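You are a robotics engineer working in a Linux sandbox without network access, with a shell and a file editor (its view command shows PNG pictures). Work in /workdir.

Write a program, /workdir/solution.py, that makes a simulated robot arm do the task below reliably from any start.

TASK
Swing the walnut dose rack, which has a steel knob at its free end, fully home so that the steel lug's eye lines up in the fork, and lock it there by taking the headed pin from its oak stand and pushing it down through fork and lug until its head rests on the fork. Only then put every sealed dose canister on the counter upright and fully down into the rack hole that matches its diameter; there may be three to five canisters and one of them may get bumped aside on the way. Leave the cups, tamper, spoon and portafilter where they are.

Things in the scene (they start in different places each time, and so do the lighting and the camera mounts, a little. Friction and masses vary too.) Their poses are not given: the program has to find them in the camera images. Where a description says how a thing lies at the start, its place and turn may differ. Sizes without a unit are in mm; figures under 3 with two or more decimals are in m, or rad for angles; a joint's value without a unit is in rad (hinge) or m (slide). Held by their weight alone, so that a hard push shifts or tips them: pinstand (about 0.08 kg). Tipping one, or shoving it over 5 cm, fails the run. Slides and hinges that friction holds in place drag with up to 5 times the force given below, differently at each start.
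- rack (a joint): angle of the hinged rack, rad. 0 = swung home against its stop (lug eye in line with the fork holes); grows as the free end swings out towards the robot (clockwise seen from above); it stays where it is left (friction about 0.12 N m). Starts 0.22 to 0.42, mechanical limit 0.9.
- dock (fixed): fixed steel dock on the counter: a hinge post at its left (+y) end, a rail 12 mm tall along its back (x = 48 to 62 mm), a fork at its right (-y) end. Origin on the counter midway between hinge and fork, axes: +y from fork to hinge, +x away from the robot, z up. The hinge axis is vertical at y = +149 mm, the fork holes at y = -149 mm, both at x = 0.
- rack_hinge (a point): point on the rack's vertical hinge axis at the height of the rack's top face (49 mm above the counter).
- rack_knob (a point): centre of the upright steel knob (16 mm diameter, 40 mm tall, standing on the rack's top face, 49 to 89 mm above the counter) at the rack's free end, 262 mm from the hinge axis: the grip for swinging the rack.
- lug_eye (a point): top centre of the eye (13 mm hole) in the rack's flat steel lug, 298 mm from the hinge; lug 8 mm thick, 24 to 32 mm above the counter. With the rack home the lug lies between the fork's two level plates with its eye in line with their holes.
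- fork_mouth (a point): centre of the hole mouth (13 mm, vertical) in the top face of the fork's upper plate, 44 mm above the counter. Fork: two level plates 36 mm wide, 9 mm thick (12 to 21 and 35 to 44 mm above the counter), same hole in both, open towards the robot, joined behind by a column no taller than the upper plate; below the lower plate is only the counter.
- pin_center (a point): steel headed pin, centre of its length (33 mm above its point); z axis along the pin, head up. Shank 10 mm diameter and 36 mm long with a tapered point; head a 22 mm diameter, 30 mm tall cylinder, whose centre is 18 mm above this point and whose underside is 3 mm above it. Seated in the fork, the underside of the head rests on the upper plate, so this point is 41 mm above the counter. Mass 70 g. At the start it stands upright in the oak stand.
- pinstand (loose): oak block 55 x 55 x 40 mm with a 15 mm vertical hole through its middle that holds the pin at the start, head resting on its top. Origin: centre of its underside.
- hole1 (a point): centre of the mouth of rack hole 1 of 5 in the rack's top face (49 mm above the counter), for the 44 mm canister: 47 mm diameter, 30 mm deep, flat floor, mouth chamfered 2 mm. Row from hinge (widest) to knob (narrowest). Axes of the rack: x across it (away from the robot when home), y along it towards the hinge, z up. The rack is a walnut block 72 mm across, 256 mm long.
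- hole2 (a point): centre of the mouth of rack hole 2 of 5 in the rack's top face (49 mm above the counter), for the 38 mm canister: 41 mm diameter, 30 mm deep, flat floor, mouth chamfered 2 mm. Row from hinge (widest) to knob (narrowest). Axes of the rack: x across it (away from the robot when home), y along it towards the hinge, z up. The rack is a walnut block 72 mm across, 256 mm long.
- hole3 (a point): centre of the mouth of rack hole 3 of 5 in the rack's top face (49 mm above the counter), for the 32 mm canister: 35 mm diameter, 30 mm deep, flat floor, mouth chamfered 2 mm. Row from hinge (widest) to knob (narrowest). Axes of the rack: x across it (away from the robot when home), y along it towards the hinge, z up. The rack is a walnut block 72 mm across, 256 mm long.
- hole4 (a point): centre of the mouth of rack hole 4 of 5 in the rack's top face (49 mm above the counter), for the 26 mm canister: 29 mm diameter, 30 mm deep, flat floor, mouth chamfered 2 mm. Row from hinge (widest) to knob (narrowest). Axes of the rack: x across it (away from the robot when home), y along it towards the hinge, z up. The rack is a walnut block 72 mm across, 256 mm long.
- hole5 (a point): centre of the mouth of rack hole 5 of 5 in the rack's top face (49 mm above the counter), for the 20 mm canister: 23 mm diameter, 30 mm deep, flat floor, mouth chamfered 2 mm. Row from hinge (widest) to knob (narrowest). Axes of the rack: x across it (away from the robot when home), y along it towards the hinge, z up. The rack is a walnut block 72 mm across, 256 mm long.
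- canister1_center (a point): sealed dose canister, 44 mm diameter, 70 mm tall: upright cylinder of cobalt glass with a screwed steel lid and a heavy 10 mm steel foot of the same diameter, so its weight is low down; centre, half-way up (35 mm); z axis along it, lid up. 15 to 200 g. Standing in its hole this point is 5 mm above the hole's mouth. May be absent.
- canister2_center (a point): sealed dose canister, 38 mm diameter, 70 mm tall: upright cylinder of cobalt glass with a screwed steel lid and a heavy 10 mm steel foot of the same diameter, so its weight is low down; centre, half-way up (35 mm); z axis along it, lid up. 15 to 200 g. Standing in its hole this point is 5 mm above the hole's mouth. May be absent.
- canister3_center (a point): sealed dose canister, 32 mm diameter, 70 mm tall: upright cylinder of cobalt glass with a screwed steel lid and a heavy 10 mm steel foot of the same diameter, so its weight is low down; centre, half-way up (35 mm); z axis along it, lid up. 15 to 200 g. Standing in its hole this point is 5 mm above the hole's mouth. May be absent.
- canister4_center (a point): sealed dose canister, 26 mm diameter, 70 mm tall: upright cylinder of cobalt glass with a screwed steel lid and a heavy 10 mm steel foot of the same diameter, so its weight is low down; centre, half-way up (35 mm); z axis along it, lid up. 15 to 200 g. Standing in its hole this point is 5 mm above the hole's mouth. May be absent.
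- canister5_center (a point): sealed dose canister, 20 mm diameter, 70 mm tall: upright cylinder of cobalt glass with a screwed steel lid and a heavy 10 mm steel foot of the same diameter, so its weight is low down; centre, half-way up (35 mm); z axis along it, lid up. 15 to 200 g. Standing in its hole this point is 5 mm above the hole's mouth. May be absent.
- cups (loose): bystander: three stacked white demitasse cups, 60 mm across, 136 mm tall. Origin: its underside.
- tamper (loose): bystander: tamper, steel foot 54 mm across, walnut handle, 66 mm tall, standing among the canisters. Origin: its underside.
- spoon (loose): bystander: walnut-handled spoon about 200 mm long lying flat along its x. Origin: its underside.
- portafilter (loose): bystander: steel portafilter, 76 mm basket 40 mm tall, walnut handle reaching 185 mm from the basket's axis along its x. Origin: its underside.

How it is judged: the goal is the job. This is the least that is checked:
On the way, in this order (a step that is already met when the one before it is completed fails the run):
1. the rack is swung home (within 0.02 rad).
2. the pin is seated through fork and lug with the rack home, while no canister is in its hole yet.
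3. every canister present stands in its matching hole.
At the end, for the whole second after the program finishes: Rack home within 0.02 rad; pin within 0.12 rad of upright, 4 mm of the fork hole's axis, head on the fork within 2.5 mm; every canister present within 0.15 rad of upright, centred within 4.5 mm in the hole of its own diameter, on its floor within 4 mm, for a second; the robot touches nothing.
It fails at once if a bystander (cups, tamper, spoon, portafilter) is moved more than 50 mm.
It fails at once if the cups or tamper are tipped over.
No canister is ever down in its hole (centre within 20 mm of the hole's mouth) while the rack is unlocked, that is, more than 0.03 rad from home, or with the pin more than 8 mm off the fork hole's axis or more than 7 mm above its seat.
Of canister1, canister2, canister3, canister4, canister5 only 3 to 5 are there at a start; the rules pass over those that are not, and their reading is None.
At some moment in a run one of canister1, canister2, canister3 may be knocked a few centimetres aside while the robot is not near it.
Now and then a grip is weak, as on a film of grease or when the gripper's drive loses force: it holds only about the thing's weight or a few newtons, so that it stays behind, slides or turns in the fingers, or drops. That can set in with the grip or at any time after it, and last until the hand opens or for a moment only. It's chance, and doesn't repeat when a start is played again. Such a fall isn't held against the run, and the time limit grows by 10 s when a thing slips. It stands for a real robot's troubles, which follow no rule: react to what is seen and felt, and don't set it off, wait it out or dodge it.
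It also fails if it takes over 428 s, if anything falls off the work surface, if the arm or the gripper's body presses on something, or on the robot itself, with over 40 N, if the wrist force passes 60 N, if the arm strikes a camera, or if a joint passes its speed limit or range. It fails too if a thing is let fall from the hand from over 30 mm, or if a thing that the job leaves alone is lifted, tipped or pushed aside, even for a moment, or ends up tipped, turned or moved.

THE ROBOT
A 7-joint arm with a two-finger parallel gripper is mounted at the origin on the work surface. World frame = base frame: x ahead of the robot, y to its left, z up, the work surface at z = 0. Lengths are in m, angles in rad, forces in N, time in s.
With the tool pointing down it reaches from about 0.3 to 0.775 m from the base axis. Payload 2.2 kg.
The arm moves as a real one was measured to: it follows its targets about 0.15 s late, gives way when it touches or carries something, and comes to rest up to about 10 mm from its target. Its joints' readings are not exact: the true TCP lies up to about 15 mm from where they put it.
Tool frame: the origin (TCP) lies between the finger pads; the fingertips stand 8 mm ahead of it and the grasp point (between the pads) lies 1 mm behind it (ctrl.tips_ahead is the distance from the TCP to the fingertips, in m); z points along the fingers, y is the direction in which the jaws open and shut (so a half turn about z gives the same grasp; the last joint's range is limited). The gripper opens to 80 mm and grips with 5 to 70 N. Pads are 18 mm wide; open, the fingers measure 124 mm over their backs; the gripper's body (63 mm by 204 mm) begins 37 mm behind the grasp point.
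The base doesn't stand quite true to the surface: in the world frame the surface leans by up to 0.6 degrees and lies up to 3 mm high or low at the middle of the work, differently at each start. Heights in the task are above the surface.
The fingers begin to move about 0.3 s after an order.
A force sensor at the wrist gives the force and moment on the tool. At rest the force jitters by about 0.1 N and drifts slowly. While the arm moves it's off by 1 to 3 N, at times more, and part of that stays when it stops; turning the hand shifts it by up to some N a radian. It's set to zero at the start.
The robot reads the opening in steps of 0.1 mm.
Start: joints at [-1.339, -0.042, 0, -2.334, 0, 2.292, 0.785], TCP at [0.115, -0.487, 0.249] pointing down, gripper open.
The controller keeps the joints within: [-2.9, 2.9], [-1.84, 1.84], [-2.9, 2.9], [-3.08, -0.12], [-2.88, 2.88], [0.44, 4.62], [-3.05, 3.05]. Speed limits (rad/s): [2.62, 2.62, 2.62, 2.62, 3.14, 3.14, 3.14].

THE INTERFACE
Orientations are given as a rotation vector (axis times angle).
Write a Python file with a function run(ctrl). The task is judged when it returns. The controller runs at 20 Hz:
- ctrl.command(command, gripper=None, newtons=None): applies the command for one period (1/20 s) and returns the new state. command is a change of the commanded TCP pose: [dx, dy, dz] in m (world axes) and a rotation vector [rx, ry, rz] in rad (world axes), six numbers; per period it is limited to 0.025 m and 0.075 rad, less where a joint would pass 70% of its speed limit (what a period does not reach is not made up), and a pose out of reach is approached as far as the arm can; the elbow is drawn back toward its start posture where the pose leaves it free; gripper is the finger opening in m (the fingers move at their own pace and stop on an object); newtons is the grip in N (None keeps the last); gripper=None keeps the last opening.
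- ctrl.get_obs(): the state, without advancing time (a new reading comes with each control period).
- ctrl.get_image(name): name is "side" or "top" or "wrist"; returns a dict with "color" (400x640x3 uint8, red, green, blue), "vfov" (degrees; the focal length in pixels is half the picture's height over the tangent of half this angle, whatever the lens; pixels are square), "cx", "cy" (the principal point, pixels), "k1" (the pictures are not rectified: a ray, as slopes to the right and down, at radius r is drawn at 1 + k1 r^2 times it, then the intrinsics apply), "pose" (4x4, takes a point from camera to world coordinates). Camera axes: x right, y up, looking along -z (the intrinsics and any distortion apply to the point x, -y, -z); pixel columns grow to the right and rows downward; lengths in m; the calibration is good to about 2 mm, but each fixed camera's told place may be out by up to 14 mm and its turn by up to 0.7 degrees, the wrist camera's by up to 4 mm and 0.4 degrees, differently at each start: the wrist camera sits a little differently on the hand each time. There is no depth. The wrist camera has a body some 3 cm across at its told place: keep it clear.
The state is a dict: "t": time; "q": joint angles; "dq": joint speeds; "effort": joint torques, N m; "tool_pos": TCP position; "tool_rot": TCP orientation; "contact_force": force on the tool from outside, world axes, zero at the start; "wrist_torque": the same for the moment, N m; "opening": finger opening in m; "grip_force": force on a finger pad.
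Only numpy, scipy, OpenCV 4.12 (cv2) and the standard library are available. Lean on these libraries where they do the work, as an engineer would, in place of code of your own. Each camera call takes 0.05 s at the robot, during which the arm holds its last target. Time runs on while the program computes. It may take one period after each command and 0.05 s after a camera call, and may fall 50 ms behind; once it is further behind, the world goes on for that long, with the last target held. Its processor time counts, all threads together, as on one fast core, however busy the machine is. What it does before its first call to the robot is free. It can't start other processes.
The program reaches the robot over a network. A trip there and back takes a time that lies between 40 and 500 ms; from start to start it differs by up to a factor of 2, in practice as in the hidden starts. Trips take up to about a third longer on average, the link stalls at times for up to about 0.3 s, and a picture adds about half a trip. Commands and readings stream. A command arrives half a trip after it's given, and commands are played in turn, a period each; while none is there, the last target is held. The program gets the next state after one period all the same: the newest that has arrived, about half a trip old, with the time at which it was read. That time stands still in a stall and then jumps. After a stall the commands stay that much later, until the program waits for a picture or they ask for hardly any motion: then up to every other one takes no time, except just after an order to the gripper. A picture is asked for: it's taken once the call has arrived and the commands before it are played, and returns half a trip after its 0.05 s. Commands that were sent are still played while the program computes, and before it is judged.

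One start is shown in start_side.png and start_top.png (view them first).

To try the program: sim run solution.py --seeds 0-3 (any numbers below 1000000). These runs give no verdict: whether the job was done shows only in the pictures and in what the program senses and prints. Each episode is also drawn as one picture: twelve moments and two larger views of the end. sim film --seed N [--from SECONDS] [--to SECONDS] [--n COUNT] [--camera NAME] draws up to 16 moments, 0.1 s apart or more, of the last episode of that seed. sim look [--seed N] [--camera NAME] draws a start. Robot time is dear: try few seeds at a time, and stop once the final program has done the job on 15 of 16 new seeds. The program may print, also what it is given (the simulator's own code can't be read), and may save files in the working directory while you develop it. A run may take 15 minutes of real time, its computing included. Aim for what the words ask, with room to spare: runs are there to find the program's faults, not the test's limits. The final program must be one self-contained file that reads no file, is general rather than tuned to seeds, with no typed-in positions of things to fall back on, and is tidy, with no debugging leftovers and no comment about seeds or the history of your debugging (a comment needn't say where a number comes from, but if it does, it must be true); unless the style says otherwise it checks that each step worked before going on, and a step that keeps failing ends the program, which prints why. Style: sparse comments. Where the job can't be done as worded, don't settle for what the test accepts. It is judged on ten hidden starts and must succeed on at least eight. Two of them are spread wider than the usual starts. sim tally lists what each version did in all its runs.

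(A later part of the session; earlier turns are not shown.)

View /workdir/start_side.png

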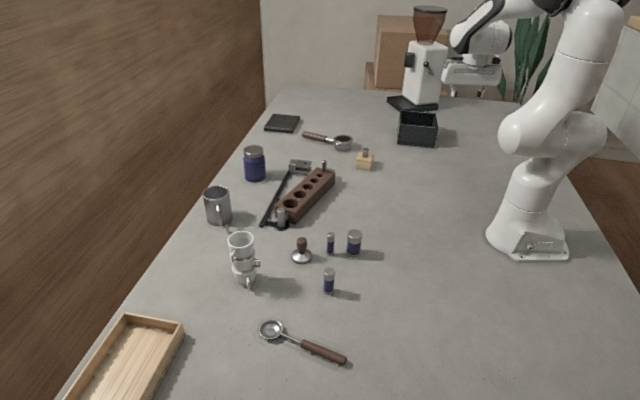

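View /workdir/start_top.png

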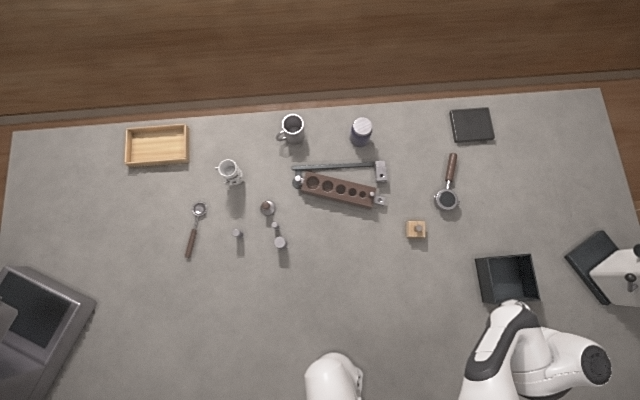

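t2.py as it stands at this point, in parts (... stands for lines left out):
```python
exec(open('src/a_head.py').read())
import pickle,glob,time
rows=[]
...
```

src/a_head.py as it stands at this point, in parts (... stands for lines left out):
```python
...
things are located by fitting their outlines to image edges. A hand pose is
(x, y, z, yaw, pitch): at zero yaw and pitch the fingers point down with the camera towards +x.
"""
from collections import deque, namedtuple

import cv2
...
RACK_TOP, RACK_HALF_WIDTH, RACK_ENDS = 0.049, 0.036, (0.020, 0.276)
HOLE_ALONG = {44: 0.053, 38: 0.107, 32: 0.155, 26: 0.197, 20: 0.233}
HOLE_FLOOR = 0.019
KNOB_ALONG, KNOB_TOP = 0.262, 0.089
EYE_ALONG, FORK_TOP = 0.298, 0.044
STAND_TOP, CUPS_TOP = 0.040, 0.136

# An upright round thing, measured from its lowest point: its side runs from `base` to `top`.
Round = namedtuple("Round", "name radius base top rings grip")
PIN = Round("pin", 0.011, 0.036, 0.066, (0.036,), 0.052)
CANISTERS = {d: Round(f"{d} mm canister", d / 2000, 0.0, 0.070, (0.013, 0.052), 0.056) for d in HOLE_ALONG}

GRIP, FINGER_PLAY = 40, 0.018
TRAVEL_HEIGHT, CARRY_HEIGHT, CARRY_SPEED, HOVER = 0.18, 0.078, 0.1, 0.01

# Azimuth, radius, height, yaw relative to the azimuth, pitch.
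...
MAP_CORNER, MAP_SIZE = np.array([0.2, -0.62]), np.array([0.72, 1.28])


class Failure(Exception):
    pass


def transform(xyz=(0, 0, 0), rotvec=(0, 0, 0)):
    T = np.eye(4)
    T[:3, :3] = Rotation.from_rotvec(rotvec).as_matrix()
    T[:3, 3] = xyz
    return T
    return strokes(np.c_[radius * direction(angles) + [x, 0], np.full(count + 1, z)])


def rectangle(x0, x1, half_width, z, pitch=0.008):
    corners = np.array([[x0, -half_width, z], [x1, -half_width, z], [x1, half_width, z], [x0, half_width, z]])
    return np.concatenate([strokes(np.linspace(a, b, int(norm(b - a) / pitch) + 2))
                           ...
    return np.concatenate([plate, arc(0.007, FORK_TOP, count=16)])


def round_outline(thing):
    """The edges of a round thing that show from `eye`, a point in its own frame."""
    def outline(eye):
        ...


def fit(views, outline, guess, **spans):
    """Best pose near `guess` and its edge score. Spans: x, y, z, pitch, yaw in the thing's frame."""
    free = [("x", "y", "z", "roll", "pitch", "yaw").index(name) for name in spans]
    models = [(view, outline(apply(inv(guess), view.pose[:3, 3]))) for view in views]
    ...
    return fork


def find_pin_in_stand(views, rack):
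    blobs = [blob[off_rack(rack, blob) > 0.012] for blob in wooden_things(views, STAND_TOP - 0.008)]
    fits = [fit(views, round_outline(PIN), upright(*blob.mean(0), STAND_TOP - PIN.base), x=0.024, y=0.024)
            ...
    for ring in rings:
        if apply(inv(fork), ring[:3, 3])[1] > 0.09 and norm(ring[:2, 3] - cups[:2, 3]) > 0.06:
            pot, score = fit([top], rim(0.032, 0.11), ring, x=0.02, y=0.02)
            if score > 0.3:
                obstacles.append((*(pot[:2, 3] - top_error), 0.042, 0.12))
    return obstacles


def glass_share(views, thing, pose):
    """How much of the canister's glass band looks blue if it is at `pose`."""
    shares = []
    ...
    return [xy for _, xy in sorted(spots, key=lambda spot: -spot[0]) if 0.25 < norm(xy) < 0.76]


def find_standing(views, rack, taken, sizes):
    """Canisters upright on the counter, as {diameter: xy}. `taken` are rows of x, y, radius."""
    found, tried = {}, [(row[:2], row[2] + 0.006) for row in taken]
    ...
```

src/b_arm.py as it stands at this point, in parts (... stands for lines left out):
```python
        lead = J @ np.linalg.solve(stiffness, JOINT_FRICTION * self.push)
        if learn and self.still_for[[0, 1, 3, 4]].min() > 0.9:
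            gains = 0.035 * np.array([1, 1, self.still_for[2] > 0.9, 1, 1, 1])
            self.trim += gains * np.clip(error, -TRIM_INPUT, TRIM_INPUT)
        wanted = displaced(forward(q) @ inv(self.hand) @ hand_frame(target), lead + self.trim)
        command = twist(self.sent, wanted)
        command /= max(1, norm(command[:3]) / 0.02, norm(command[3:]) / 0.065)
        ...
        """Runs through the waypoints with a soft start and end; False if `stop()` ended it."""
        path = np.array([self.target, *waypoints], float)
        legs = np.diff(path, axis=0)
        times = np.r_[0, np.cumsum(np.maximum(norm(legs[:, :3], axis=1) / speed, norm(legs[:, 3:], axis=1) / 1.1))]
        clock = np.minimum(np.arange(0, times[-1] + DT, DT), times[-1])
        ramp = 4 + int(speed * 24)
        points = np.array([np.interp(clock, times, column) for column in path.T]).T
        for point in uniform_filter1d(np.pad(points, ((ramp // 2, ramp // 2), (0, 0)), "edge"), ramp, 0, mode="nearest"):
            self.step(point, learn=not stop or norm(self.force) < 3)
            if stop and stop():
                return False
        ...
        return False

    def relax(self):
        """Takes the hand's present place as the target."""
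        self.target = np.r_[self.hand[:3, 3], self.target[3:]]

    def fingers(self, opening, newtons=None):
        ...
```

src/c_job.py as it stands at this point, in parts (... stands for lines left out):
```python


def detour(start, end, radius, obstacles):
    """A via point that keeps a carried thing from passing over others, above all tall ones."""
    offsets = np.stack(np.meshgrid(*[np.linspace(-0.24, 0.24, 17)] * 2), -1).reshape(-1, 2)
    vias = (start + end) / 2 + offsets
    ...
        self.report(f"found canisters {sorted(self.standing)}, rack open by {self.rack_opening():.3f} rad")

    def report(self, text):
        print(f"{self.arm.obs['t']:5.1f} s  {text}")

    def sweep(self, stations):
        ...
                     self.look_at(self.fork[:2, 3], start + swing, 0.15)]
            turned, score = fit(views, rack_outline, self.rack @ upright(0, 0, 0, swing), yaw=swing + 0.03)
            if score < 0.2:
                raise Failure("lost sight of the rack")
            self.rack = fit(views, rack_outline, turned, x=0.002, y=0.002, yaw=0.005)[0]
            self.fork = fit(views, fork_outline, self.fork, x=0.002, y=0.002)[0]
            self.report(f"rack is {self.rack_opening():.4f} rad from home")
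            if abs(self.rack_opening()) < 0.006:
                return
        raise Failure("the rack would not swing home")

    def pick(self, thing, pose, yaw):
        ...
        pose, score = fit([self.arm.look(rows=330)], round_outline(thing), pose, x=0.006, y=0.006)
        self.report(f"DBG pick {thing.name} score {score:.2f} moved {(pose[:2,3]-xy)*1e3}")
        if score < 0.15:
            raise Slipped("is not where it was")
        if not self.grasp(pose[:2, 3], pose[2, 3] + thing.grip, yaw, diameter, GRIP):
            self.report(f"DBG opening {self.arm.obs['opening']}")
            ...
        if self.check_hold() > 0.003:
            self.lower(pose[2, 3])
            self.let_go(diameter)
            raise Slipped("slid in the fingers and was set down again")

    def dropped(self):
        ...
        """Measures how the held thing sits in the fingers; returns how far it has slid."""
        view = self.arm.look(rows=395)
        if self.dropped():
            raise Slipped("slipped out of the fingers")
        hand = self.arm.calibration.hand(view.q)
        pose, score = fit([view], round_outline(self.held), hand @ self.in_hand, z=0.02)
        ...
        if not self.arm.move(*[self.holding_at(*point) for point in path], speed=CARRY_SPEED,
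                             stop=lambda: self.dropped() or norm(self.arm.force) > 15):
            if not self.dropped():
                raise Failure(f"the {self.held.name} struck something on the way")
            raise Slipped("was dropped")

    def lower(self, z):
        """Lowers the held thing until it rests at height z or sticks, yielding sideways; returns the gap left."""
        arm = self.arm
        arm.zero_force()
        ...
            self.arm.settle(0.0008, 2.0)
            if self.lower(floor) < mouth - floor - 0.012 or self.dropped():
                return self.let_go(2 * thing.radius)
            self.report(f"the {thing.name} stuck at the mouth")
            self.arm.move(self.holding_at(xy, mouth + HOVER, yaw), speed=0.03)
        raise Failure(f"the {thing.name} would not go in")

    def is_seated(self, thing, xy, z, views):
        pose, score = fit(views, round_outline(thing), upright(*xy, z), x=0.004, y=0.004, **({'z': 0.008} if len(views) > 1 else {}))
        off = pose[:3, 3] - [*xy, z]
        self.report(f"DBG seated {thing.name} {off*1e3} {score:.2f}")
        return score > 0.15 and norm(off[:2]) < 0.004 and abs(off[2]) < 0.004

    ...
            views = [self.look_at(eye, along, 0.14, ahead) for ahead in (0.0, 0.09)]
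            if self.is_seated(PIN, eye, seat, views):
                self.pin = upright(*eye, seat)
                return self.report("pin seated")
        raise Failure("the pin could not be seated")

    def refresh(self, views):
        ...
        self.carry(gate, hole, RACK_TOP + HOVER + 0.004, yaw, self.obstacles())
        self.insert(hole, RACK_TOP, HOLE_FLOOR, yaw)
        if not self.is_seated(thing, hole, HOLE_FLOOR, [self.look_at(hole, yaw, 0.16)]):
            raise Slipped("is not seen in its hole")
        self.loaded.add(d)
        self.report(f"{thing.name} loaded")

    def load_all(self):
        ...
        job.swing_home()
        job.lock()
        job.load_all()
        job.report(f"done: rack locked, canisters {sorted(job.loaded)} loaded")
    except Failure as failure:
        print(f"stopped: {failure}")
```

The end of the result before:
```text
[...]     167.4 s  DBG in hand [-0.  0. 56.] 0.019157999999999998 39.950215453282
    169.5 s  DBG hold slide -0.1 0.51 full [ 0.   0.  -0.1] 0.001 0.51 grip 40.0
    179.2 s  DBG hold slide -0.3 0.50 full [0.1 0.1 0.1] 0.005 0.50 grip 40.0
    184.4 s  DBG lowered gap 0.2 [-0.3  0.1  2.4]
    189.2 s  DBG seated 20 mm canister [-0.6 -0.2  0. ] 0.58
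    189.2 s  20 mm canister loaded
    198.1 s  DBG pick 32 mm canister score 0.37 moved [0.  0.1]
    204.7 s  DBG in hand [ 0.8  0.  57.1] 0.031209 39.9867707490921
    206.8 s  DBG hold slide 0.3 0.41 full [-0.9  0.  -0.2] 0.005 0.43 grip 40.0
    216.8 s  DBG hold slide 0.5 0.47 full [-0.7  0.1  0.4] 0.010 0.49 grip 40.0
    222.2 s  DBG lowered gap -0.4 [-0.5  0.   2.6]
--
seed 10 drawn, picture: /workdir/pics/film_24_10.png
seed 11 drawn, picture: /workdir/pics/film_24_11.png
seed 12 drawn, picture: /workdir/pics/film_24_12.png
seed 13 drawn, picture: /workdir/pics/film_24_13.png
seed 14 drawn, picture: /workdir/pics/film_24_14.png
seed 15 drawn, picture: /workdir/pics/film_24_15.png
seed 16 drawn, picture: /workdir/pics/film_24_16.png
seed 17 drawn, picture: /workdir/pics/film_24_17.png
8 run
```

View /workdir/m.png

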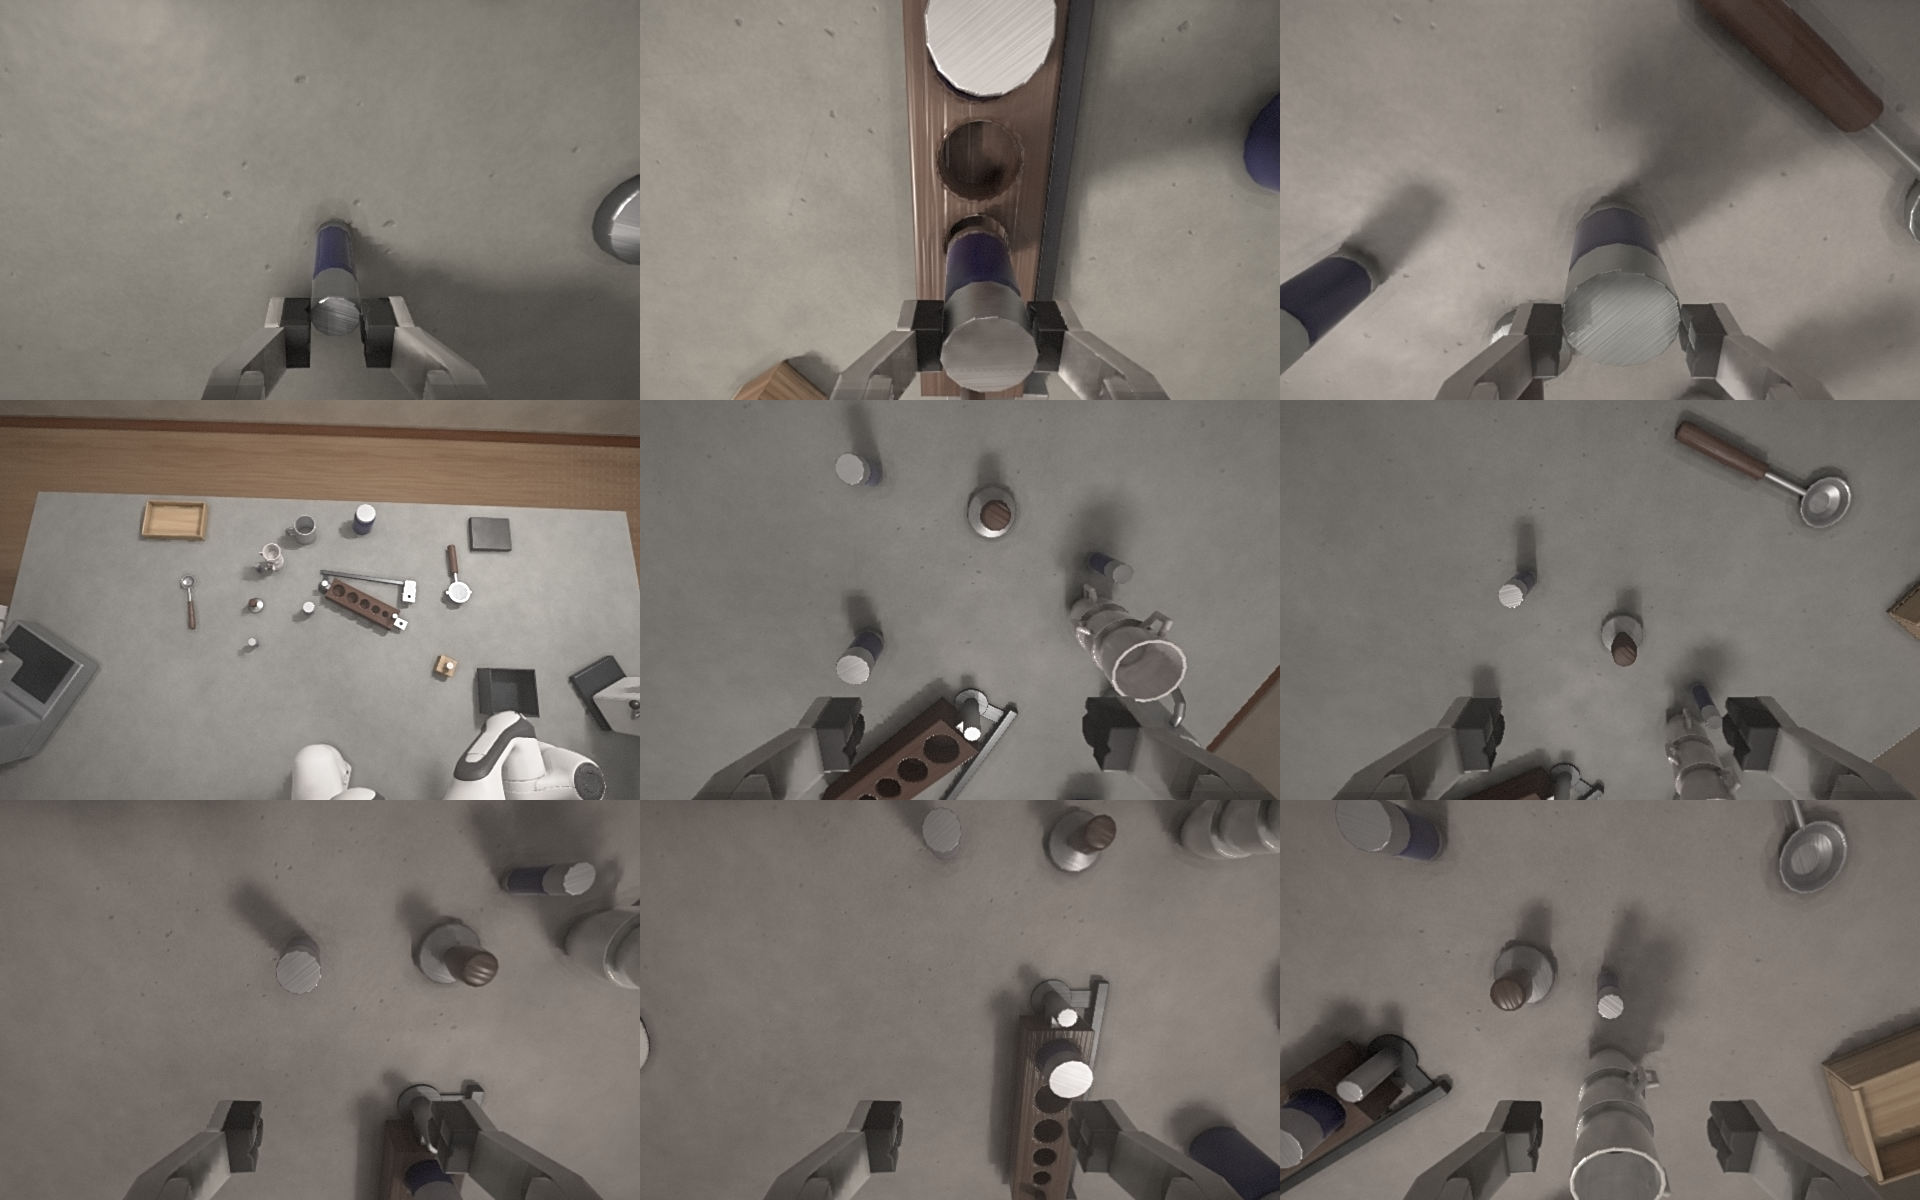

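```bash
cd /workdir; python3 - <<'E'
s=open('src/a_head.py').read()
def between(a,b,new):
    global s
    i=s.index(a);j=s.index(b,i) if b else len(s);s=s[:i]+new+s[j:]
between("# An upright round thing","\nGRIP,",'''# Heights along a round thing from its lowest point: its body runs from `base` to `top`,
# shows edges at `rings`, and is held at `grip`. Below the body is a shank of radius `shank`.
Round = namedtuple("Round", "name radius base top rings grip shank")
PIN = Round("pin", 0.011, 0.036, 0.066, (0.036,), 0.052, 0.005)
CANISTERS = {d: Round(f"{d} mm canister", d / 2000, 0, 0.070, (0.013, 0.052), 0.056, 0) for d in HOLE_ALONG}
''')
between("def round_outline","def fit(",'''def round_outline(thing, whole=False):
    """The edges of a round thing that show from `eye`, a point in its own frame."""
    def outline(eye):
        facing = heading(eye)
        half = np.arccos(min(thing.radius / norm(eye[:2]), 1))
        parts = [arc(thing.radius - 0.0006, thing.top, 0, facing, np.pi if eye[2] > thing.top else max(half, 0.6))]
        if half > 0.6:
            rings = {*thing.rings, thing.base} if whole else thing.rings
            parts += [arc(thing.radius - 0.0003, z, 0, facing, half, 8) for z in rings]
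            for side in direction(facing + np.array([-half, half])):
                parts.append(rod(side * (thing.radius - 0.0002), thing.base, thing.top))
                if whole and thing.shank:
                    parts.append(rod(side * thing.shank, 0.006, thing.base))
        return np.concatenate(parts)
    return outline


''')
s=s.replace("def rectangle(",'''def rod(xy, z0, z1):
    return strokes(np.linspace([*xy, z0], [*xy, z1], 9))


def rectangle(''')
s=s.replace("Spans: x, y, z, pitch, yaw in","Spans: x, y, z, roll, pitch, yaw in")
between("def find_standing",None,'''def is_free(xy, radius, obstacles):
    return (norm(obstacles[:, :2] - xy, axis=1) - obstacles[:, 2]).min() > radius


def find_standing(views, sizes, obstacles):
    """Canisters of the given sizes upright on the counter, as {diameter: xy}."""
    found, tried = {}, []
    for spot in blue_spots(views, 0.031) if sizes else []:
        if not is_free(spot, 0, obstacles) or any(norm(spot - xy) < reach for xy, reach in tried):
            continue
        tried.append((spot, 0.012))
        fits = {d: fit(views, round_outline(thing), upright(*spot), x=thing.radius + 0.006, y=thing.radius + 0.006)
                for d, thing in CANISTERS.items()}
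        d = max(fits, key=lambda k: fits[k][1])
        (pose, score), thing = fits[d], CANISTERS[d]
        if score > 0.22 and is_free(pose[:2, 3], 0, obstacles) and glass_share(views, thing, pose) > 0.35:
            tried.append((pose[:2, 3], thing.radius + 0.012))
            if d in sizes and score > found.get(d, (None, 0))[1]:
                found[d] = pose[:2, 3], score
    return {d: xy for d, (xy, _) in found.items()}


def find_lying(views, thing, spots, span, obstacles):
    """Pose of a thing on its side with its middle within `span` of one of the spots, or None."""
    outline, middle = round_outline(thing, whole=True), thing.top / 2
    turned = transform(rotvec=(0, np.pi / 2, 0)) @ upright(0, 0, -middle)
    rough = [fit(views, outline, upright(*spot, thing.radius, yaw) @ turned, y=span, z=span)
             for spot in spots for yaw in np.arange(0, 2 * np.pi, 0.2)]
    rough = [found for found in rough if is_free(apply(found[0], [0, 0, middle])[:2], 0, obstacles)]
    fine = [fit(views, outline, pose, y=0.006, z=0.006, roll=0.15)
            for pose, _ in sorted(rough, key=lambda found: -found[1])[:8]]
    fine = [(pose, score) for pose, score in fine
            if score > 0.22 and (thing is PIN or glass_share(views, thing, pose) > 0.5)]
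    print("DBG lying", [(p[:2,3]*1e3, round(heading(p[:2,2]),2), round(c,2)) for p,c in fine])
    return max(fine, key=lambda found: found[1], default=(None, 0))[0]
''')
s=s.replace("def find_pin_in_stand","def find_pin_in_stand")
s=s.replace('''            if score > 0.3:
                obstacles.append((*(pot''','''            if score > 0.3:
                obstacles.append((*(pot''')
s=s.replace('''class Failure(Exception):
    pass
''','''class Failure(Exception):
    """Ends the program."""


class Setback(Exception):
    """Calls for a fresh look and another try."""
''')
s=s.replace("HOVER = 0.18, 0.078, 0.1, 0.01","HOVER = 0.19, 0.078, 0.1, 0.01")
open('src/a_head.py','w').write(s)

s=open('src/b_arm.py').read()
s=s.replace("            self.trim += gains * np.clip(error, -TRIM_INPUT, TRIM_INPUT)\n","""            limit = TRIM_INPUT * (10 if self.still_for.min() > 2 else 1)
            self.trim += gains * np.clip(error, -limit, limit)
""")
s=s.replace("norm(legs[:, 3:], axis=1) / 1.1","norm(legs[:, 3:] / TURN_RATES, axis=1)")
s=s.replace("        times = np.r_[0, np.cumsum(np.maximum(norm(legs[:, :3], axis=1) / speed, norm(legs[:, 3:] / TURN_RATES, axis=1)))]\n","        durations = np.maximum(norm(legs[:, :3], axis=1) / speed, norm(legs[:, 3:] / TURN_RATES, axis=1))\n        times = np.r_[0, np.cumsum(durations)]\n")
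s=s.replace("""        for point in uniform_filter1d(np.pad(points, ((ramp // 2, ramp // 2), (0, 0)), "edge"), ramp, 0, mode="nearest"):
""","""        points = np.pad(points, ((ramp // 2, ramp // 2), (0, 0)), "edge")
        for point in uniform_filter1d(points, ramp, axis=0, mode="nearest"):
""")
i=s.index("    def wait");j=s.index("    def move");s=s[:i]+s[j:]
s=s.replace("Takes the hand's present place as the target.\"\"\"\n","Takes the hand's present place as the target.\"\"\"\n")
open('src/b_arm.py','w').write(s)
E
sed -i 's/^TRIM_INPUT.*/&\nTURN_RATES = np.array([1.1, 0.5])/' src/a_head.py
cat > src/c_job.py <<'E'


def surface_points(obstacles):
    """Points on the obstacles, which are upright cylinders given as rows of x, y, radius, top."""
    ring = direction(np.linspace(0, 2 * np.pi, 20, endpoint=False))
    return np.concatenate([np.c_[[x, y] + scale * radius * ring, np.full(len(ring), z)]
                           for x, y, radius, top in obstacles
                           for scale, z in [(0.5, top), *((1, z) for z in np.arange(top, 0, -0.012))]])


def hand_clearance(pose, opening, points):
    """Smallest gap from the hand to the points, and from all but its fingertips to the counter."""
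    # Boxes in the tool frame: fingertips, fingers, body, camera, wrist.
    widths = np.array([opening / 2 + 0.016, opening / 2 + 0.024, 0.102, 0.028, 0.05])
    low = np.c_[[-0.010, -0.012, -0.032, 0.030, -0.05], -widths, [-0.012, -0.036, -0.11, -0.11, -0.25]]
    high = np.c_[[0.010, 0.012, 0.032, 0.097, 0.05], widths, [0.010, -0.012, -0.036, -0.066, -0.10]]
    T = hand_frame(pose)
    local = apply(inv(T), points)[:, None]
    outside = np.maximum(np.maximum(low - local, local - high), 0)
    lowest = T[2, 3] + np.minimum(low * T[2, :3], high * T[2, :3]).sum(1)[1:].min()
    return min(np.sqrt((outside ** 2).sum(-1).min(initial=1)), lowest)


def reachable(pose):
    wrist = apply(hand_frame(pose), [0, 0, -TCP])[:2]
    return 0.28 < norm(wrist) < 0.765 and abs(pose[3] - heading(wrist) - np.pi / 4) < 2.7


def best_pose(poses, costs, opening, obstacles):
    """The hand pose that best trades room to spare against its cost."""
    points, best, best_value = surface_points(obstacles), None, -np.inf
    for k in np.argsort(costs):
        if AMPLE_ROOM - costs[k] < best_value:
            break
        if reachable(poses[k]):
            gap = hand_clearance(poses[k], opening, points[norm(points[:, :2] - poses[k][:2], axis=1) < 0.25])
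            if gap > 0.002 and min(gap, AMPLE_ROOM) - costs[k] > best_value:
                best, best_value = np.array(poses[k]), min(gap, AMPLE_ROOM) - costs[k]
    if best is None:
        raise Failure(f"no room for the hand near {np.round(poses[0][:3], 3).tolist()}")
    return best


def detour(start, end, radius, obstacles):
    """A via point that keeps a carried thing from passing over others, above all tall ones."""
    offsets = np.stack(np.meshgrid(*[np.linspace(-0.24, 0.24, 17)] * 2), -1).reshape(-1, 2)
    vias = (start + end) / 2 + offsets
    weights = np.where(obstacles[:, 3] > CARRY_HEIGHT - 0.005, 10000, 4000 * obstacles[:, 3])

    def cost(via):
        path = np.r_[np.linspace(start, via, 25), np.linspace(via, end, 25)]
        lengths = np.repeat([norm(via - start), norm(end - via)], 25) / 25
        overlap = np.maximum(radius + 0.02 + obstacles[:, 2] - cdist(path, obstacles[:, :2]), 0)
        return lengths @ (1 + (overlap * weights).max(1))
    return min(vias[abs(norm(vias, axis=1) - 0.53) < 0.2], key=cost)


def is_lying(pose):
    return pose[2, 2] < 0.5


def middle_of(thing, pose):
    return apply(pose, [0, 0, thing.top / 2])[:2]


def finger_gap(thing):
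    return 2 * thing.radius + FINGER_PLAY


class Job:
    def __init__(self, ctrl):
        self.arm = Arm(ctrl)
        top = View(ctrl.get_image("top"), rows=400)
        views = self.sweep(SWEEP)
        self.arm.calibration.solve(views)
        self.rack = find_rack(views)
        self.fork = find_fork(views, self.rack)
        self.pin_in_stand = find_pin_in_stand(views, self.rack)
        self.bystanders = find_crockery(top, views, self.fork) + find_tools(views, self.rack, self.pin_in_stand)
        self.poses, self.present, self.loaded = {PIN: self.pin_in_stand}, set(), set()
        self.held = self.in_hand = None
        self.refresh(views)
        self.report(f"found canisters {sorted(self.present)}, rack open by {self.rack_opening():.3f} rad")

    def report(self, text):
        print(f"{self.arm.obs['t']:5.1f} s  {text}")

    def on_rack(self, along, across=0.0):
        return apply(self.rack, [along, across, 0])[:2]

    def rack_opening(self):
        return wrap(heading(self.fork[:2, 3] - self.rack[:2, 3]) - heading(self.rack[:2, 0]))

    def obstacles(self, without=None):
        """Rows of x, y, radius, top for everything but the thing `without`."""
        rows = [*self.bystanders, (*self.on_rack(0), 0.014, 0.064)]
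        rows += [(*self.on_rack(along), RACK_HALF_WIDTH, RACK_TOP) for along in np.linspace(0.04, 0.256, 9)]
        rows += [(*apply(self.fork, [0, back, 0])[:2], 0.022, FORK_TOP) for back in (0, 0.04)]
        if without is not KNOB:
            rows.append((*self.on_rack(KNOB_ALONG), KNOB.radius, KNOB.top))
        for thing, pose in self.poses.items():
            if thing is not without:
                size = (thing.top / 2, 2 * thing.radius) if is_lying(pose) else (thing.radius, pose[2, 3] + thing.top)
                rows.append((*middle_of(thing, pose), *size))
        return np.array(rows)

    def grip_pose(self, thing, base, yaw, pitches=(0, 0.25, -0.25, 0.45, -0.45)):
        """A roomy hand pose for gripping the thing when it is upright at `base`, with a yaw near `yaw`."""
        options = [(turn, pitch) for turn in np.arange(-63, 64) / 10 for pitch in pitches]
        poses = [[*base[:2], base[2] + thing.grip, yaw + turn, pitch] for turn, pitch in options]
        return best_pose(poses, abs(np.array(options)) @ [0.0015, 0.015], finger_gap(thing), self.obstacles(thing))

    def sweep(self, stations):
        views = []
        for azimuth, radius, z, yaw, pitch in stations:
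            self.arm.move([*(radius * direction(azimuth)), z, azimuth + yaw, pitch])
            views.append(self.arm.look())
        return views

    def travel(self, pose):
        """Moves the empty hand, over the top of everything unless the straight way is clear."""
        ends, points = np.array([self.arm.target, pose]), surface_points(self.obstacles())
        if all(hand_clearance(step, 0.08, points) > 0.012 for step in np.linspace(*ends, 20)):
            self.arm.move(pose)
        else:
            ends[:, 2] = np.maximum(ends[:, 2], TRAVEL_HEIGHT)
            self.arm.move(*ends, pose)

    def rise(self, distance, speed):
        self.arm.move(self.arm.target + [0, 0, distance, 0, 0], speed=speed)

    def look_from(self, xy, z, yaw, rows=FINGER_ROW):
        xy = xy * np.clip(norm(xy), 0.33, 0.73) / norm(xy)
        self.travel([*xy, z, heading(xy) + np.clip(yaw - heading(xy), -1.95, 3.5), 0])
        return self.arm.look(rows)

    def look_around(self, xy):
        """Views of a place from both sides and from above."""
        yaw = heading(xy) + np.clip(self.arm.target[3] - heading(xy), -1.5, 3)
        return [self.look_from(apply(upright(*xy, 0, yaw), [*offset, 0])[:2], 0.23, yaw)
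                for offset in ((0.02, 0.07), (-0.07, 0), (0.02, -0.07))]

    def refresh(self, views):
        """Updates the canisters standing on the counter; returns the sizes not seen where they were."""
        doubtful = {}
        for d in self.present - self.loaded:
            pose = self.poses.get(CANISTERS[d])
            if pose is not None and not is_lying(pose):
                seen, score = fit(views, round_outline(CANISTERS[d]), pose, x=0.002, y=0.002)
                if score < 0.22 or norm(seen[:2, 3] - pose[:2, 3]) > 0.004:
                    doubtful[d] = self.poses.pop(CANISTERS[d])
        sizes = {d for d, thing in CANISTERS.items() if thing not in self.poses}
        solid = self.obstacles()
        for d, xy in find_standing(views, sizes, solid[solid[:, 3] > LOW_THINGS]).items():
            if d not in doubtful or norm(xy - doubtful[d][:2, 3]) < 0.15:
                if d in doubtful: self.report(f"DBG {d} now at {xy*1e3}, was {doubtful[d][:2,3]*1e3}")
                self.poses[CANISTERS[d]] = upright(*xy)
                self.present.add(d)
                doubtful.pop(d, None)
        self.poses.update({CANISTERS[d]: pose for d, pose in doubtful.items()})
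        return set(doubtful)

    def grasp(self, thing, pose, newtons):
        """Lowers the open hand from above to `pose` and closes it."""
        arm = self.arm
        arm.step(gripper=finger_gap(thing))
        self.travel([*pose[:2], arm.target[2], *pose[3:]])
        if not arm.settle(0.002, 6.0):
            raise Setback("could not be reached")
        arm.zero_force()

        def blocked():
            return arm.force[2] > 6
        if arm.move(pose, speed=0.04, stop=blocked):
            arm.settle(0.001, 2.0, blocked)
        if blocked():
            raise Setback("was hit on the way down")
        if abs(arm.fingers(0.0, newtons) - 2 * thing.radius) > 0.0028:
            raise Setback("was missed by the fingers")

    def let_go(self, thing):
        self.arm.fingers(finger_gap(thing))
        self.held = None
        self.arm.relax()
        self.rise(0.05, 0.08)

    def measure_rack(self, views, swing):
        turned, score = fit(views, rack_outline, self.rack @ upright(0, 0, 0, swing), yaw=abs(swing) + 0.06)
        if score < 0.2:
            raise Failure("lost sight of the rack")
        self.rack = fit(views, rack_outline, turned, x=0.002, y=0.002, yaw=0.005)[0]

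    def push_knob(self, swing, overtravel):
        arm, start, z = self.arm, heading(self.rack[:2, 0]), KNOB.grip

        def knob(turn):
            return self.rack[:2, 3] + KNOB_ALONG * direction(start + turn)

        def jammed():
            return norm(arm.force) > 18
        yaw = self.grip_pose(KNOB, [*knob(swing), 0], start + swing, pitches=[0])[3] - swing
        self.travel([*knob(0), 0.115, yaw, 0])
        self.grasp(KNOB, [*knob(0), z, yaw, 0], 20)
        arm.zero_force()
        *path, end = [[*knob(turn), z, yaw + turn, 0]
                      for turn in [*np.linspace(0, max(swing - 0.03, 0), 8), swing + overtravel]]
        if arm.move(*path, speed=0.04, stop=jammed) and arm.move(end, speed=0.01, stop=jammed):
            arm.settle(timeout=1.0, stop=jammed)

    def swing_home(self):
        for attempt in range(4):
            swing = self.rack_opening()
            if abs(swing) < 0.006:
                return
            try:
                self.push_knob(swing, 0.012 + 0.005 * attempt)
            except Setback as setback:
                self.report(f"the knob {setback}")
            self.let_go(KNOB)
            along = heading(self.fork[:2, 3] - self.rack[:2, 3])
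            views = [self.look_from(self.fork[:2, 3] - back * direction(along), z, along)
                     for back, z in ((0.1, 0.17), (0.02, 0.15))]
            self.measure_rack(views, swing)
            self.fork = fit(views, fork_outline, self.fork, x=0.002, y=0.002)[0]
            self.report(f"rack is {self.rack_opening():.4f} rad from home")
        if abs(self.rack_opening()) >= 0.006:
            raise Failure("the rack would not swing home")

    def take(self, thing, hand_pose):
        """Grips the thing where it is known to be, and checks that it comes along."""
        arm, pose = self.arm, self.poses[thing]
        self.grasp(thing, hand_pose, GRIP)
        if arm.obs["grip_force"] < GRIP / 3:
            raise Setback("is gripped too weakly")
        # The thing's own frame is turned about its axis so that its y is the jaws' axis.
        relative = inv(arm.hand) @ pose
        self.in_hand = relative @ upright(0, 0, 0, heading(relative[1, :2]) + np.pi / 2)
        self.in_hand[1, 3] = 0
        self.held = thing
        self.rise(0.02, 0.05)
        if self.check_hold() > 0.003:
            self.lower(pose[2, 3])
            raise Setback("slid in the fingers")
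        del self.poses[thing]

    def pick_standing(self, thing, yaw):
        pose = self.poses[thing]
        grip = self.grip_pose(thing, pose[:3, 3], yaw)
        view = self.look_from(pose[:2, 3] - 0.01 * direction(grip[3]), pose[2, 3] + 0.12, grip[3], rows=330)
        self.poses[thing], score = fit([view], round_outline(thing), pose, x=0.004, y=0.004)
        self.report(f"DBG pick {thing.name} score {score:.2f} moved {(self.poses[thing]-pose)[:2,3]*1e3} grip {grip[3]:.2f} {grip[4]}")
        if score < 0.18:
            raise Setback("is not where it was")
        grip[:2] = self.poses[thing][:2, 3]
        self.take(thing, grip)

    def pick_lying(self, thing):
        """Grips with the hand leaning over the top end, so that a quarter turn stands the thing up."""
        pose = self.poses[thing]
        x, y, z = apply(pose, [0, 0, thing.grip - 0.003])
        options = [(heading(pose[:2, 2]) + flips * np.pi, lean * (-1) ** flips, lean)
                   for flips in range(-2, 3) for lean in ((0.8,) if flips % 2 else (0.5, 0.65))]
        poses = [[x, y, max(z, 0.007 + 0.01 * (np.cos(lean) + np.sin(lean)) - 0.005), yaw, pitch] for yaw, pitch, lean in options]
        grip = best_pose(poses, [0.01 * (0.8 - lean) for *_, lean in options], finger_gap(thing), self.obstacles(thing))
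        self.report(f"DBG lying grip {grip*1e3}")
        self.travel([x, y, 0.1, *grip[3:]])
        self.take(thing, grip)
        self.rise(TRAVEL_HEIGHT - self.arm.target[2], 0.1)

    def dropped(self):
        return self.arm.obs["opening"] < 2 * self.held.radius - 0.004

    def check_hold(self):
        """Measures how the held thing sits in the fingers; returns how far its lower end has moved."""
        thing, view = self.held, self.arm.look(rows=395)
        if self.dropped():
            raise Setback("slipped out of the fingers")
        hand, to_grip, outline = self.arm.calibration.hand(view.q), upright(0, 0, thing.grip), round_outline(thing)
        pose, score = fit([view], outline, hand @ self.in_hand, z=0.02)
        turned, turned_score = fit([view], lambda eye: outline(eye + to_grip[:3, 3]) - to_grip[:3, 3],
                                   hand @ self.in_hand @ to_grip, z=0.02, pitch=0.4)
        if turned_score > score + 0.15:
            pose, score = turned @ inv(to_grip), turned_score
        shift = norm((inv(hand) @ pose - self.in_hand)[:3, 3]) if score > 0.2 else 0.0
        self.report(f"DBG hold shift {shift*1e3:.1f} {score:.2f} {turned_score:.2f} grip {self.arm.obs['grip_force']:.1f}")
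        if shift > 0.002:
            self.in_hand = inv(hand) @ pose
        return shift

    def holding_at(self, xy, z, yaw):
        """The hand pose that holds the thing upright with its lowest point at xy, z."""
        pose = np.array([0, 0, 0, yaw, -np.arctan2(self.in_hand[0, 2], -self.in_hand[2, 2])])
        pose[:3] = [*xy, z] - apply(hand_frame(pose), self.in_hand[:3, 3])
        return pose

    def placing_yaw(self, xy, z, yaw):
        turns = np.arange(-63, 64) / 10
        poses = [self.holding_at(xy, z, yaw + turn) for turn in turns]
        return best_pose(poses, 0.0015 * abs(turns), finger_gap(self.held), self.obstacles())[3]

    def held_point(self):
        return (self.arm.hand @ self.in_hand)[:3, 3]

    def carry(self, gate, xy, yaw):
        """Takes the held thing to above xy, by way of `gate`."""
        arm, start, first_yaw = self.arm, self.held_point()[:2], self.arm.target[3]
        z = CARRY_HEIGHT if abs(self.holding_at(xy, 0, yaw)[4]) < 0.5 else TRAVEL_HEIGHT - 0.04
        via = detour(start, gate, self.held.radius, self.obstacles())
        share = norm(via - start) / (norm(via - start) + norm(gate - via) + 1e-6)
        path = [(start, z, first_yaw), (via, z, first_yaw + share * (yaw - first_yaw)), (gate, z, yaw),
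                (xy, z, yaw), (xy, CARRY_HEIGHT, yaw)]
        arm.zero_force()
        if not arm.move(*[self.holding_at(*point) for point in path], speed=CARRY_SPEED,
                        stop=lambda: self.dropped() or norm(arm.force) > 15):
            if self.dropped():
                raise Setback("slipped out of the fingers")
            raise Failure(f"the {self.held.name} struck something on the way")

    def lower(self, z):
        """Lowers the held thing until it rests at height z or sticks, yielding sideways; returns the gap left."""
        arm = self.arm
        arm.zero_force()
        target, gaps = arm.target.copy(), deque(maxlen=24)
        lowest = target[2] - max(self.held_point()[2] - z, 0) - 0.004
        for _ in range(400):
            force = arm.force
            gaps.append(self.held_point()[2] - z)
            if _%6==0 and gaps[-1]>.003 and norm(force)>2: print("   DBG", f"{gaps[-1]*1e3:.1f}", arm.error*1e3, force)
            stuck = len(gaps) == gaps.maxlen and np.ptp(gaps) < 0.0004
            if stuck or self.dropped() or (gaps[-1] < 0.0025 and force[2] > 2) or norm(force) > 30:
                break
            target[:2] += 0.0004 * DT * (force[:2] - np.clip(force[:2], -2, 2))
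            if force[2] < 12:
                target[2] = max(target[2] - 0.012 * DT, lowest)
            arm.step(target, learn=norm(force) < 2 and target[2] > lowest)
        self.report(f"DBG lowered gap {gaps[-1]*1e3:.1f} {force}")
        return gaps[-1]

    def put_down(self, xy, mouth, floor, yaw):
        """Puts the held thing, already above xy, down through `mouth` onto `floor` and lets go."""
        thing = self.held
        for _ in range(3):
            self.check_hold()
            self.arm.move(self.holding_at(xy, mouth + HOVER, yaw), speed=0.04)
            self.arm.settle(0.0008, 3.0)
            if self.lower(floor) < 0.015 or self.dropped():
                self.let_go(thing)
                self.poses[thing] = upright(*xy, floor)
                return
            self.report(f"the {thing.name} stuck at the mouth")
            self.arm.move(self.holding_at(xy, mouth + 2 * HOVER, yaw), speed=0.04)
        raise Failure(f"the {thing.name} would not go in")

    def is_seated(self, thing, xy, z, views):
        depth = {"z": 0.008} if len(views) > 1 else {}
        pose, score = fit(views, round_outline(thing), upright(*xy, z), x=0.004, y=0.004, **depth)
        off = pose[:3, 3] - [*xy, z]
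        self.report(f"DBG seated {thing.name} {off*1e3} {score:.2f}")
        return score > 0.22 and norm(off[:2]) < 0.004 and abs(off[2]) < 0.0025

    def give_up_grip(self, thing, setback):
        """Opens the hand after a setback; returns where the thing was last known to be."""
        self.report(f"the {thing.name} {setback}")
        last = middle_of(thing, self.poses.pop(thing)) if thing in self.poses else self.held_point()[:2]
        self.let_go(thing)
        return last

    def find_pin(self, near, eye):
        views = self.look_around(near)
        fits = [fit(views, round_outline(PIN), self.pin_in_stand, x=0.01, y=0.01),
                fit(views, round_outline(PIN), upright(*eye, FORK_TOP - 0.02), x=0.004, y=0.004, z=0.018)]
        pose, score = max(fits, key=lambda found: found[1])
        if score < 0.25:
            pose = find_lying(views, PIN, [near], 0.11, self.obstacles())
        if pose is None:
            raise Failure("the pin was lost")
        self.poses[PIN] = pose

    def lock(self):
        seat = FORK_TOP - PIN.base
        for _ in range(5):
            eye, along = (2 * self.fork[:2, 3] + self.on_rack(EYE_ALONG)) / 3, heading(self.rack[:2, 0])
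            try:
                if is_lying(self.poses[PIN]):
                    self.pick_lying(PIN)
                else:
                    self.pick_standing(PIN, along)
                yaw = self.placing_yaw(eye, seat, along)
                self.carry(eye + 0.03 * direction(along), eye, yaw)
                self.put_down(eye, FORK_TOP, seat, yaw)
            except Setback as setback:
                self.find_pin(self.give_up_grip(PIN, setback), eye)
                if norm(self.poses[PIN][:3, 3] - [*eye, seat]) > 0.005:
                    continue
            views = [self.look_from(eye - back * direction(along), 0.14, along) for back in (0.0, 0.09)]
            self.measure_rack(views, 0)
            if self.is_seated(PIN, eye, seat, views) and abs(self.rack_opening()) < 0.015:
                return self.report("pin seated")
            self.swing_home()
            self.find_pin(eye, eye)
        raise Failure("the pin could not be seated")

    def find_canister(self, d, near):
        """Looks for a canister that has left its place: in its hole, standing, or on its side."""
        thing, hole, views = CANISTERS[d], self.on_rack(HOLE_ALONG[d]), self.look_around(near)
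        if self.is_seated(thing, hole, HOLE_FLOOR, views):
            self.poses[thing] = upright(*hole, HOLE_FLOOR)
            return self.loaded.add(d)
        self.refresh(views)
        if thing not in self.poses:
            spots = []
            for spot in blue_spots(views, 1.5 * thing.radius):
                if is_free(spot, 0, self.obstacles()) and all(norm(spot - other) > 0.015 for other in spots):
                    spots.append(spot)
            pose = find_lying(views, thing, spots[:4], 0.016, self.obstacles())
            on_top, score = fit(views, round_outline(thing), upright(*hole, RACK_TOP), x=0.04, y=0.04)
            if pose is not None or score > 0.35:
                self.poses[thing] = on_top if pose is None else pose

    def stand_up(self, thing):
        self.pick_lying(thing)
        here, yaw, obstacles = self.held_point()[:2], self.arm.target[3], self.obstacles()
        spots = [radius * direction(azimuth) for radius in (0.42, 0.5) for azimuth in np.arange(-0.4, 0.9, 0.15)]
        options = [(spot, turn) for spot in spots if is_free(spot, 0.07, obstacles) for turn in np.arange(-3, 3.1, 0.5)]
        if not options:
            raise Failure(f"no free place to stand the {thing.name}")
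        poses = [self.holding_at(spot, 0, yaw + turn) for spot, turn in options]
        costs = [0.01 * norm(spot - here) + 0.001 * abs(turn) for spot, turn in options]
        pose = best_pose(poses, costs, finger_gap(thing), obstacles)
        spot = apply(hand_frame(pose), self.in_hand[:3, 3])[:2]
        self.carry(spot, spot, pose[3])
        self.put_down(spot, 0, 0, pose[3])

    def load(self, d):
        thing, hole, yaw = CANISTERS[d], self.on_rack(HOLE_ALONG[d]), heading(self.rack[:2, 0]) + np.pi
        if is_lying(self.poses[thing]):
            self.report(f"standing the {thing.name} up")
            self.stand_up(thing)
        base = self.poses[thing][:3, 3]
        if d in self.refresh([self.look_from(base[:2], 0.19, self.grip_pose(thing, base, yaw)[3])]):
            raise Setback("is not where it was")
        self.pick_standing(thing, self.arm.target[3])
        yaw = self.placing_yaw(hole, HOLE_FLOOR, yaw)
        self.carry(self.on_rack(HOLE_ALONG[d], -0.07), hole, yaw)
        self.put_down(hole, RACK_TOP, HOLE_FLOOR, yaw)
        if not self.is_seated(thing, hole, HOLE_FLOOR, [self.look_from(hole - 0.02 * direction(yaw), 0.16, yaw)]):
            raise Setback("is not seen in its hole")
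        self.loaded.add(d)
        self.report(f"{thing.name} loaded")

    def next_canister(self):
        """Standing ones first, the one nearest its hole before the others, which clears the way."""
        def order(d):
            pose = self.poses[CANISTERS[d]]
            return is_lying(pose), norm(pose[:2, 3] - self.on_rack(HOLE_ALONG[d]))
        return min((d for d in self.present - self.loaded if CANISTERS[d] in self.poses), key=order, default=None)

    def load_all(self):
        tries = Counter()
        while True:
            if self.next_canister() is None:
                self.rise(0.05, 0.2)
                self.refresh(self.sweep(SWEEP[7:11]))
            d = self.next_canister()
            if d is None:
                break
            tries[d] += 1
            if tries[d] > 5:
                raise Failure(f"the {d} mm canister could not be loaded")
            try:
                self.load(d)
            except Setback as setback:
                self.find_canister(d, self.give_up_grip(CANISTERS[d], setback))
        if self.present - self.loaded:
            raise Failure(f"canisters {sorted(self.present - self.loaded)} were lost")
        if len(self.loaded) < 3:
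            raise Failure("fewer than three canisters were found")


def run(ctrl):
    try:
        job = Job(ctrl)
        job.swing_home()
        job.lock()
        job.load_all()
        job.report(f"done: rack locked, canisters {sorted(job.loaded)} loaded")
    except Failure as failure:
        print(f"stopped: {failure}")
E
python3 - <<'E'
s=open('/workdir/src/a_head.py').read()
s=s.replace("import deque,","import Counter, deque,")
s=s.replace("KNOB_ALONG, KNOB_TOP = 0.262, 0.089\nEYE_ALONG, FORK_TOP = 0.298, 0.044\nSTAND_TOP, CUPS_TOP = 0.040, 0.136","KNOB_ALONG, EYE_ALONG = 0.262, 0.298\nFORK_TOP, STAND_TOP, CUPS_TOP, LOW_THINGS = 0.044, 0.040, 0.136, 0.03")
s=s.replace("PIN = Round(",'KNOB = Round("knob", 0.008, RACK_TOP, 0.089, (), 0.071, 0)\nPIN = Round(')
s=s.replace("GRIP, FINGER_PLAY = 40, 0.018","GRIP, FINGER_PLAY, AMPLE_ROOM = 40, 0.018, 0.012")
s=s.replace("def glass_share",'''def find_tools(views, rack, pin):
    """Obstacles for the pin's stand, the tamper and the wooden handles lying on the counter."""
    def apart(xy):
        return off_rack(rack, xy) > 0.015 and norm(xy - pin[:2, 3]) > 0.05

    obstacles = [(*pin[:2, 3], 0.038, STAND_TOP)]
    for blob in wooden_things(views, 0.058):
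        if 40 < len(blob) < 400 and apart(blob.mean(0)):
            obstacles += [(*blob.mean(0), 0.019, 0.066), (*blob.mean(0), 0.03, LOW_THINGS)]
    handles = {tuple(np.round(xy / 0.015) * 0.015) for blob in wooden_things(views, 0.012) for xy in blob}
    return obstacles + [(*xy, 0.008, LOW_THINGS) for xy in np.reshape(list(handles), (-1, 2)) if apart(xy)]


def glass_share''')
open('/workdir/src/a_head.py','w').write(s)
E
cat src/a_head.py src/b_arm.py src/c_job.py src/z_dev.py > dev.py
cat dev.py - > drop.py <<'E'

# test harness only: the fingers part briefly during chosen carries, to exercise the recovery
_carry=Job.carry; _n=[0]
def carry(self,gate,xy,yaw):
    _n[0]+=1
    if _n[0] in DROPS:
        st=self.arm.step;k=[0];w=2*self.held.radius
        def step(*a,**kw):
            k[0]+=1
            if k[0]==DROPS[_n[0]]:kw['gripper']=w+.003
            if k[0]==DROPS[_n[0]]+6:kw['gripper']=0
            st(*a,**kw)
        self.arm.step=step
        try:return _carry(self,gate,xy,yaw)
        finally:self.arm.step=st
    return _carry(self,gate,xy,yaw)
Job.carry=carry
DROPS={2:25,4:35}
E
sim run dev.py --seeds 15 > o1.txt & sim run drop.py --seeds 13-14 > o2.txt; wait; cat o1.txt o2.txt
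```

```text
seed 15: ran (81.44 s, 1.62 s of it while the program computed)
  peaks (forces smoothed over 0.04 s; joint_speed as a share of its limit): {'wrist_N': 2.31, 'joint_speed': 0.39}
  printed:
    calibrated on 1416 patches, median error 0.13 mm
     45.1 s  found canisters [20, 26, 38], rack open by 0.334 rad
     70.2 s  rack is -0.0012 rad from home
     73.0 s  DBG pick pin score 0.50 moved [ 0.1 -0.2] grip -1.68 0.0
     79.8 s  DBG hold shift 0.2 0.42 0.42 grip 40.0
    stopped: no room for the hand near [0.572, -0.286, 0.06]
    log data/r7ba81.pkl
seed 15 drawn, picture: /workdir/pics/film_26_15.png
1 run
seed 13: ran (87.48 s, 3.66 s of it while the program computed)
  peaks (forces smoothed over 0.04 s; joint_speed as a share of its limit): {'wrist_N': 2.27, 'joint_speed': 0.39}
  printed:
    calibrated on 1676 patches, median error 0.12 mm
     47.9 s  found canisters [20, 32, 38], rack open by 0.235 rad
     75.7 s  rack is -0.0002 rad from home
     78.6 s  DBG pick pin score 0.51 moved [-0.3 -0.1] grip -1.63 0.0
     85.8 s  DBG hold shift 0.2 0.48 0.48 grip 40.0
    stopped: no room for the hand near [0.641, -0.193, 0.06]
    log data/r5d00e.pkl
seed 14: ran (105.19 s, 1.95 s of it while the program computed)
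  peaks (forces smoothed over 0.04 s; joint_speed as a share of its limit): {'wrist_N': 2.42, 'joint_speed': 0.39}
  printed:
    calibrated on 1452 patches, median error 0.14 mm
     46.4 s  found canisters [20, 32, 44], rack open by 0.348 rad
     72.0 s  rack is -0.0008 rad from home
     74.3 s  DBG pick pin score 0.41 moved [-0.1  0.2] grip -1.49 0.0
     82.6 s  DBG hold shift 20.1 0.37 0.38 grip 4.8
     84.5 s  DBG lowered gap -3.5 [-0.2  0.  -0.3]
     84.5 s  the pin slid in the fingers
     96.5 s  DBG pick pin score 0.40 moved [-0.2  0.2] grip -1.49 0.0
    103.6 s  DBG hold shift 0.2 0.39 0.39 grip 40.0
    stopped: no room for the hand near [0.584, -0.209, 0.06]
    log data/r3d35a.pkl
seed 13 drawn, picture: /workdir/pics/film_27_13.png
seed 14 drawn, picture: /workdir/pics/film_27_14.png
2 run
```

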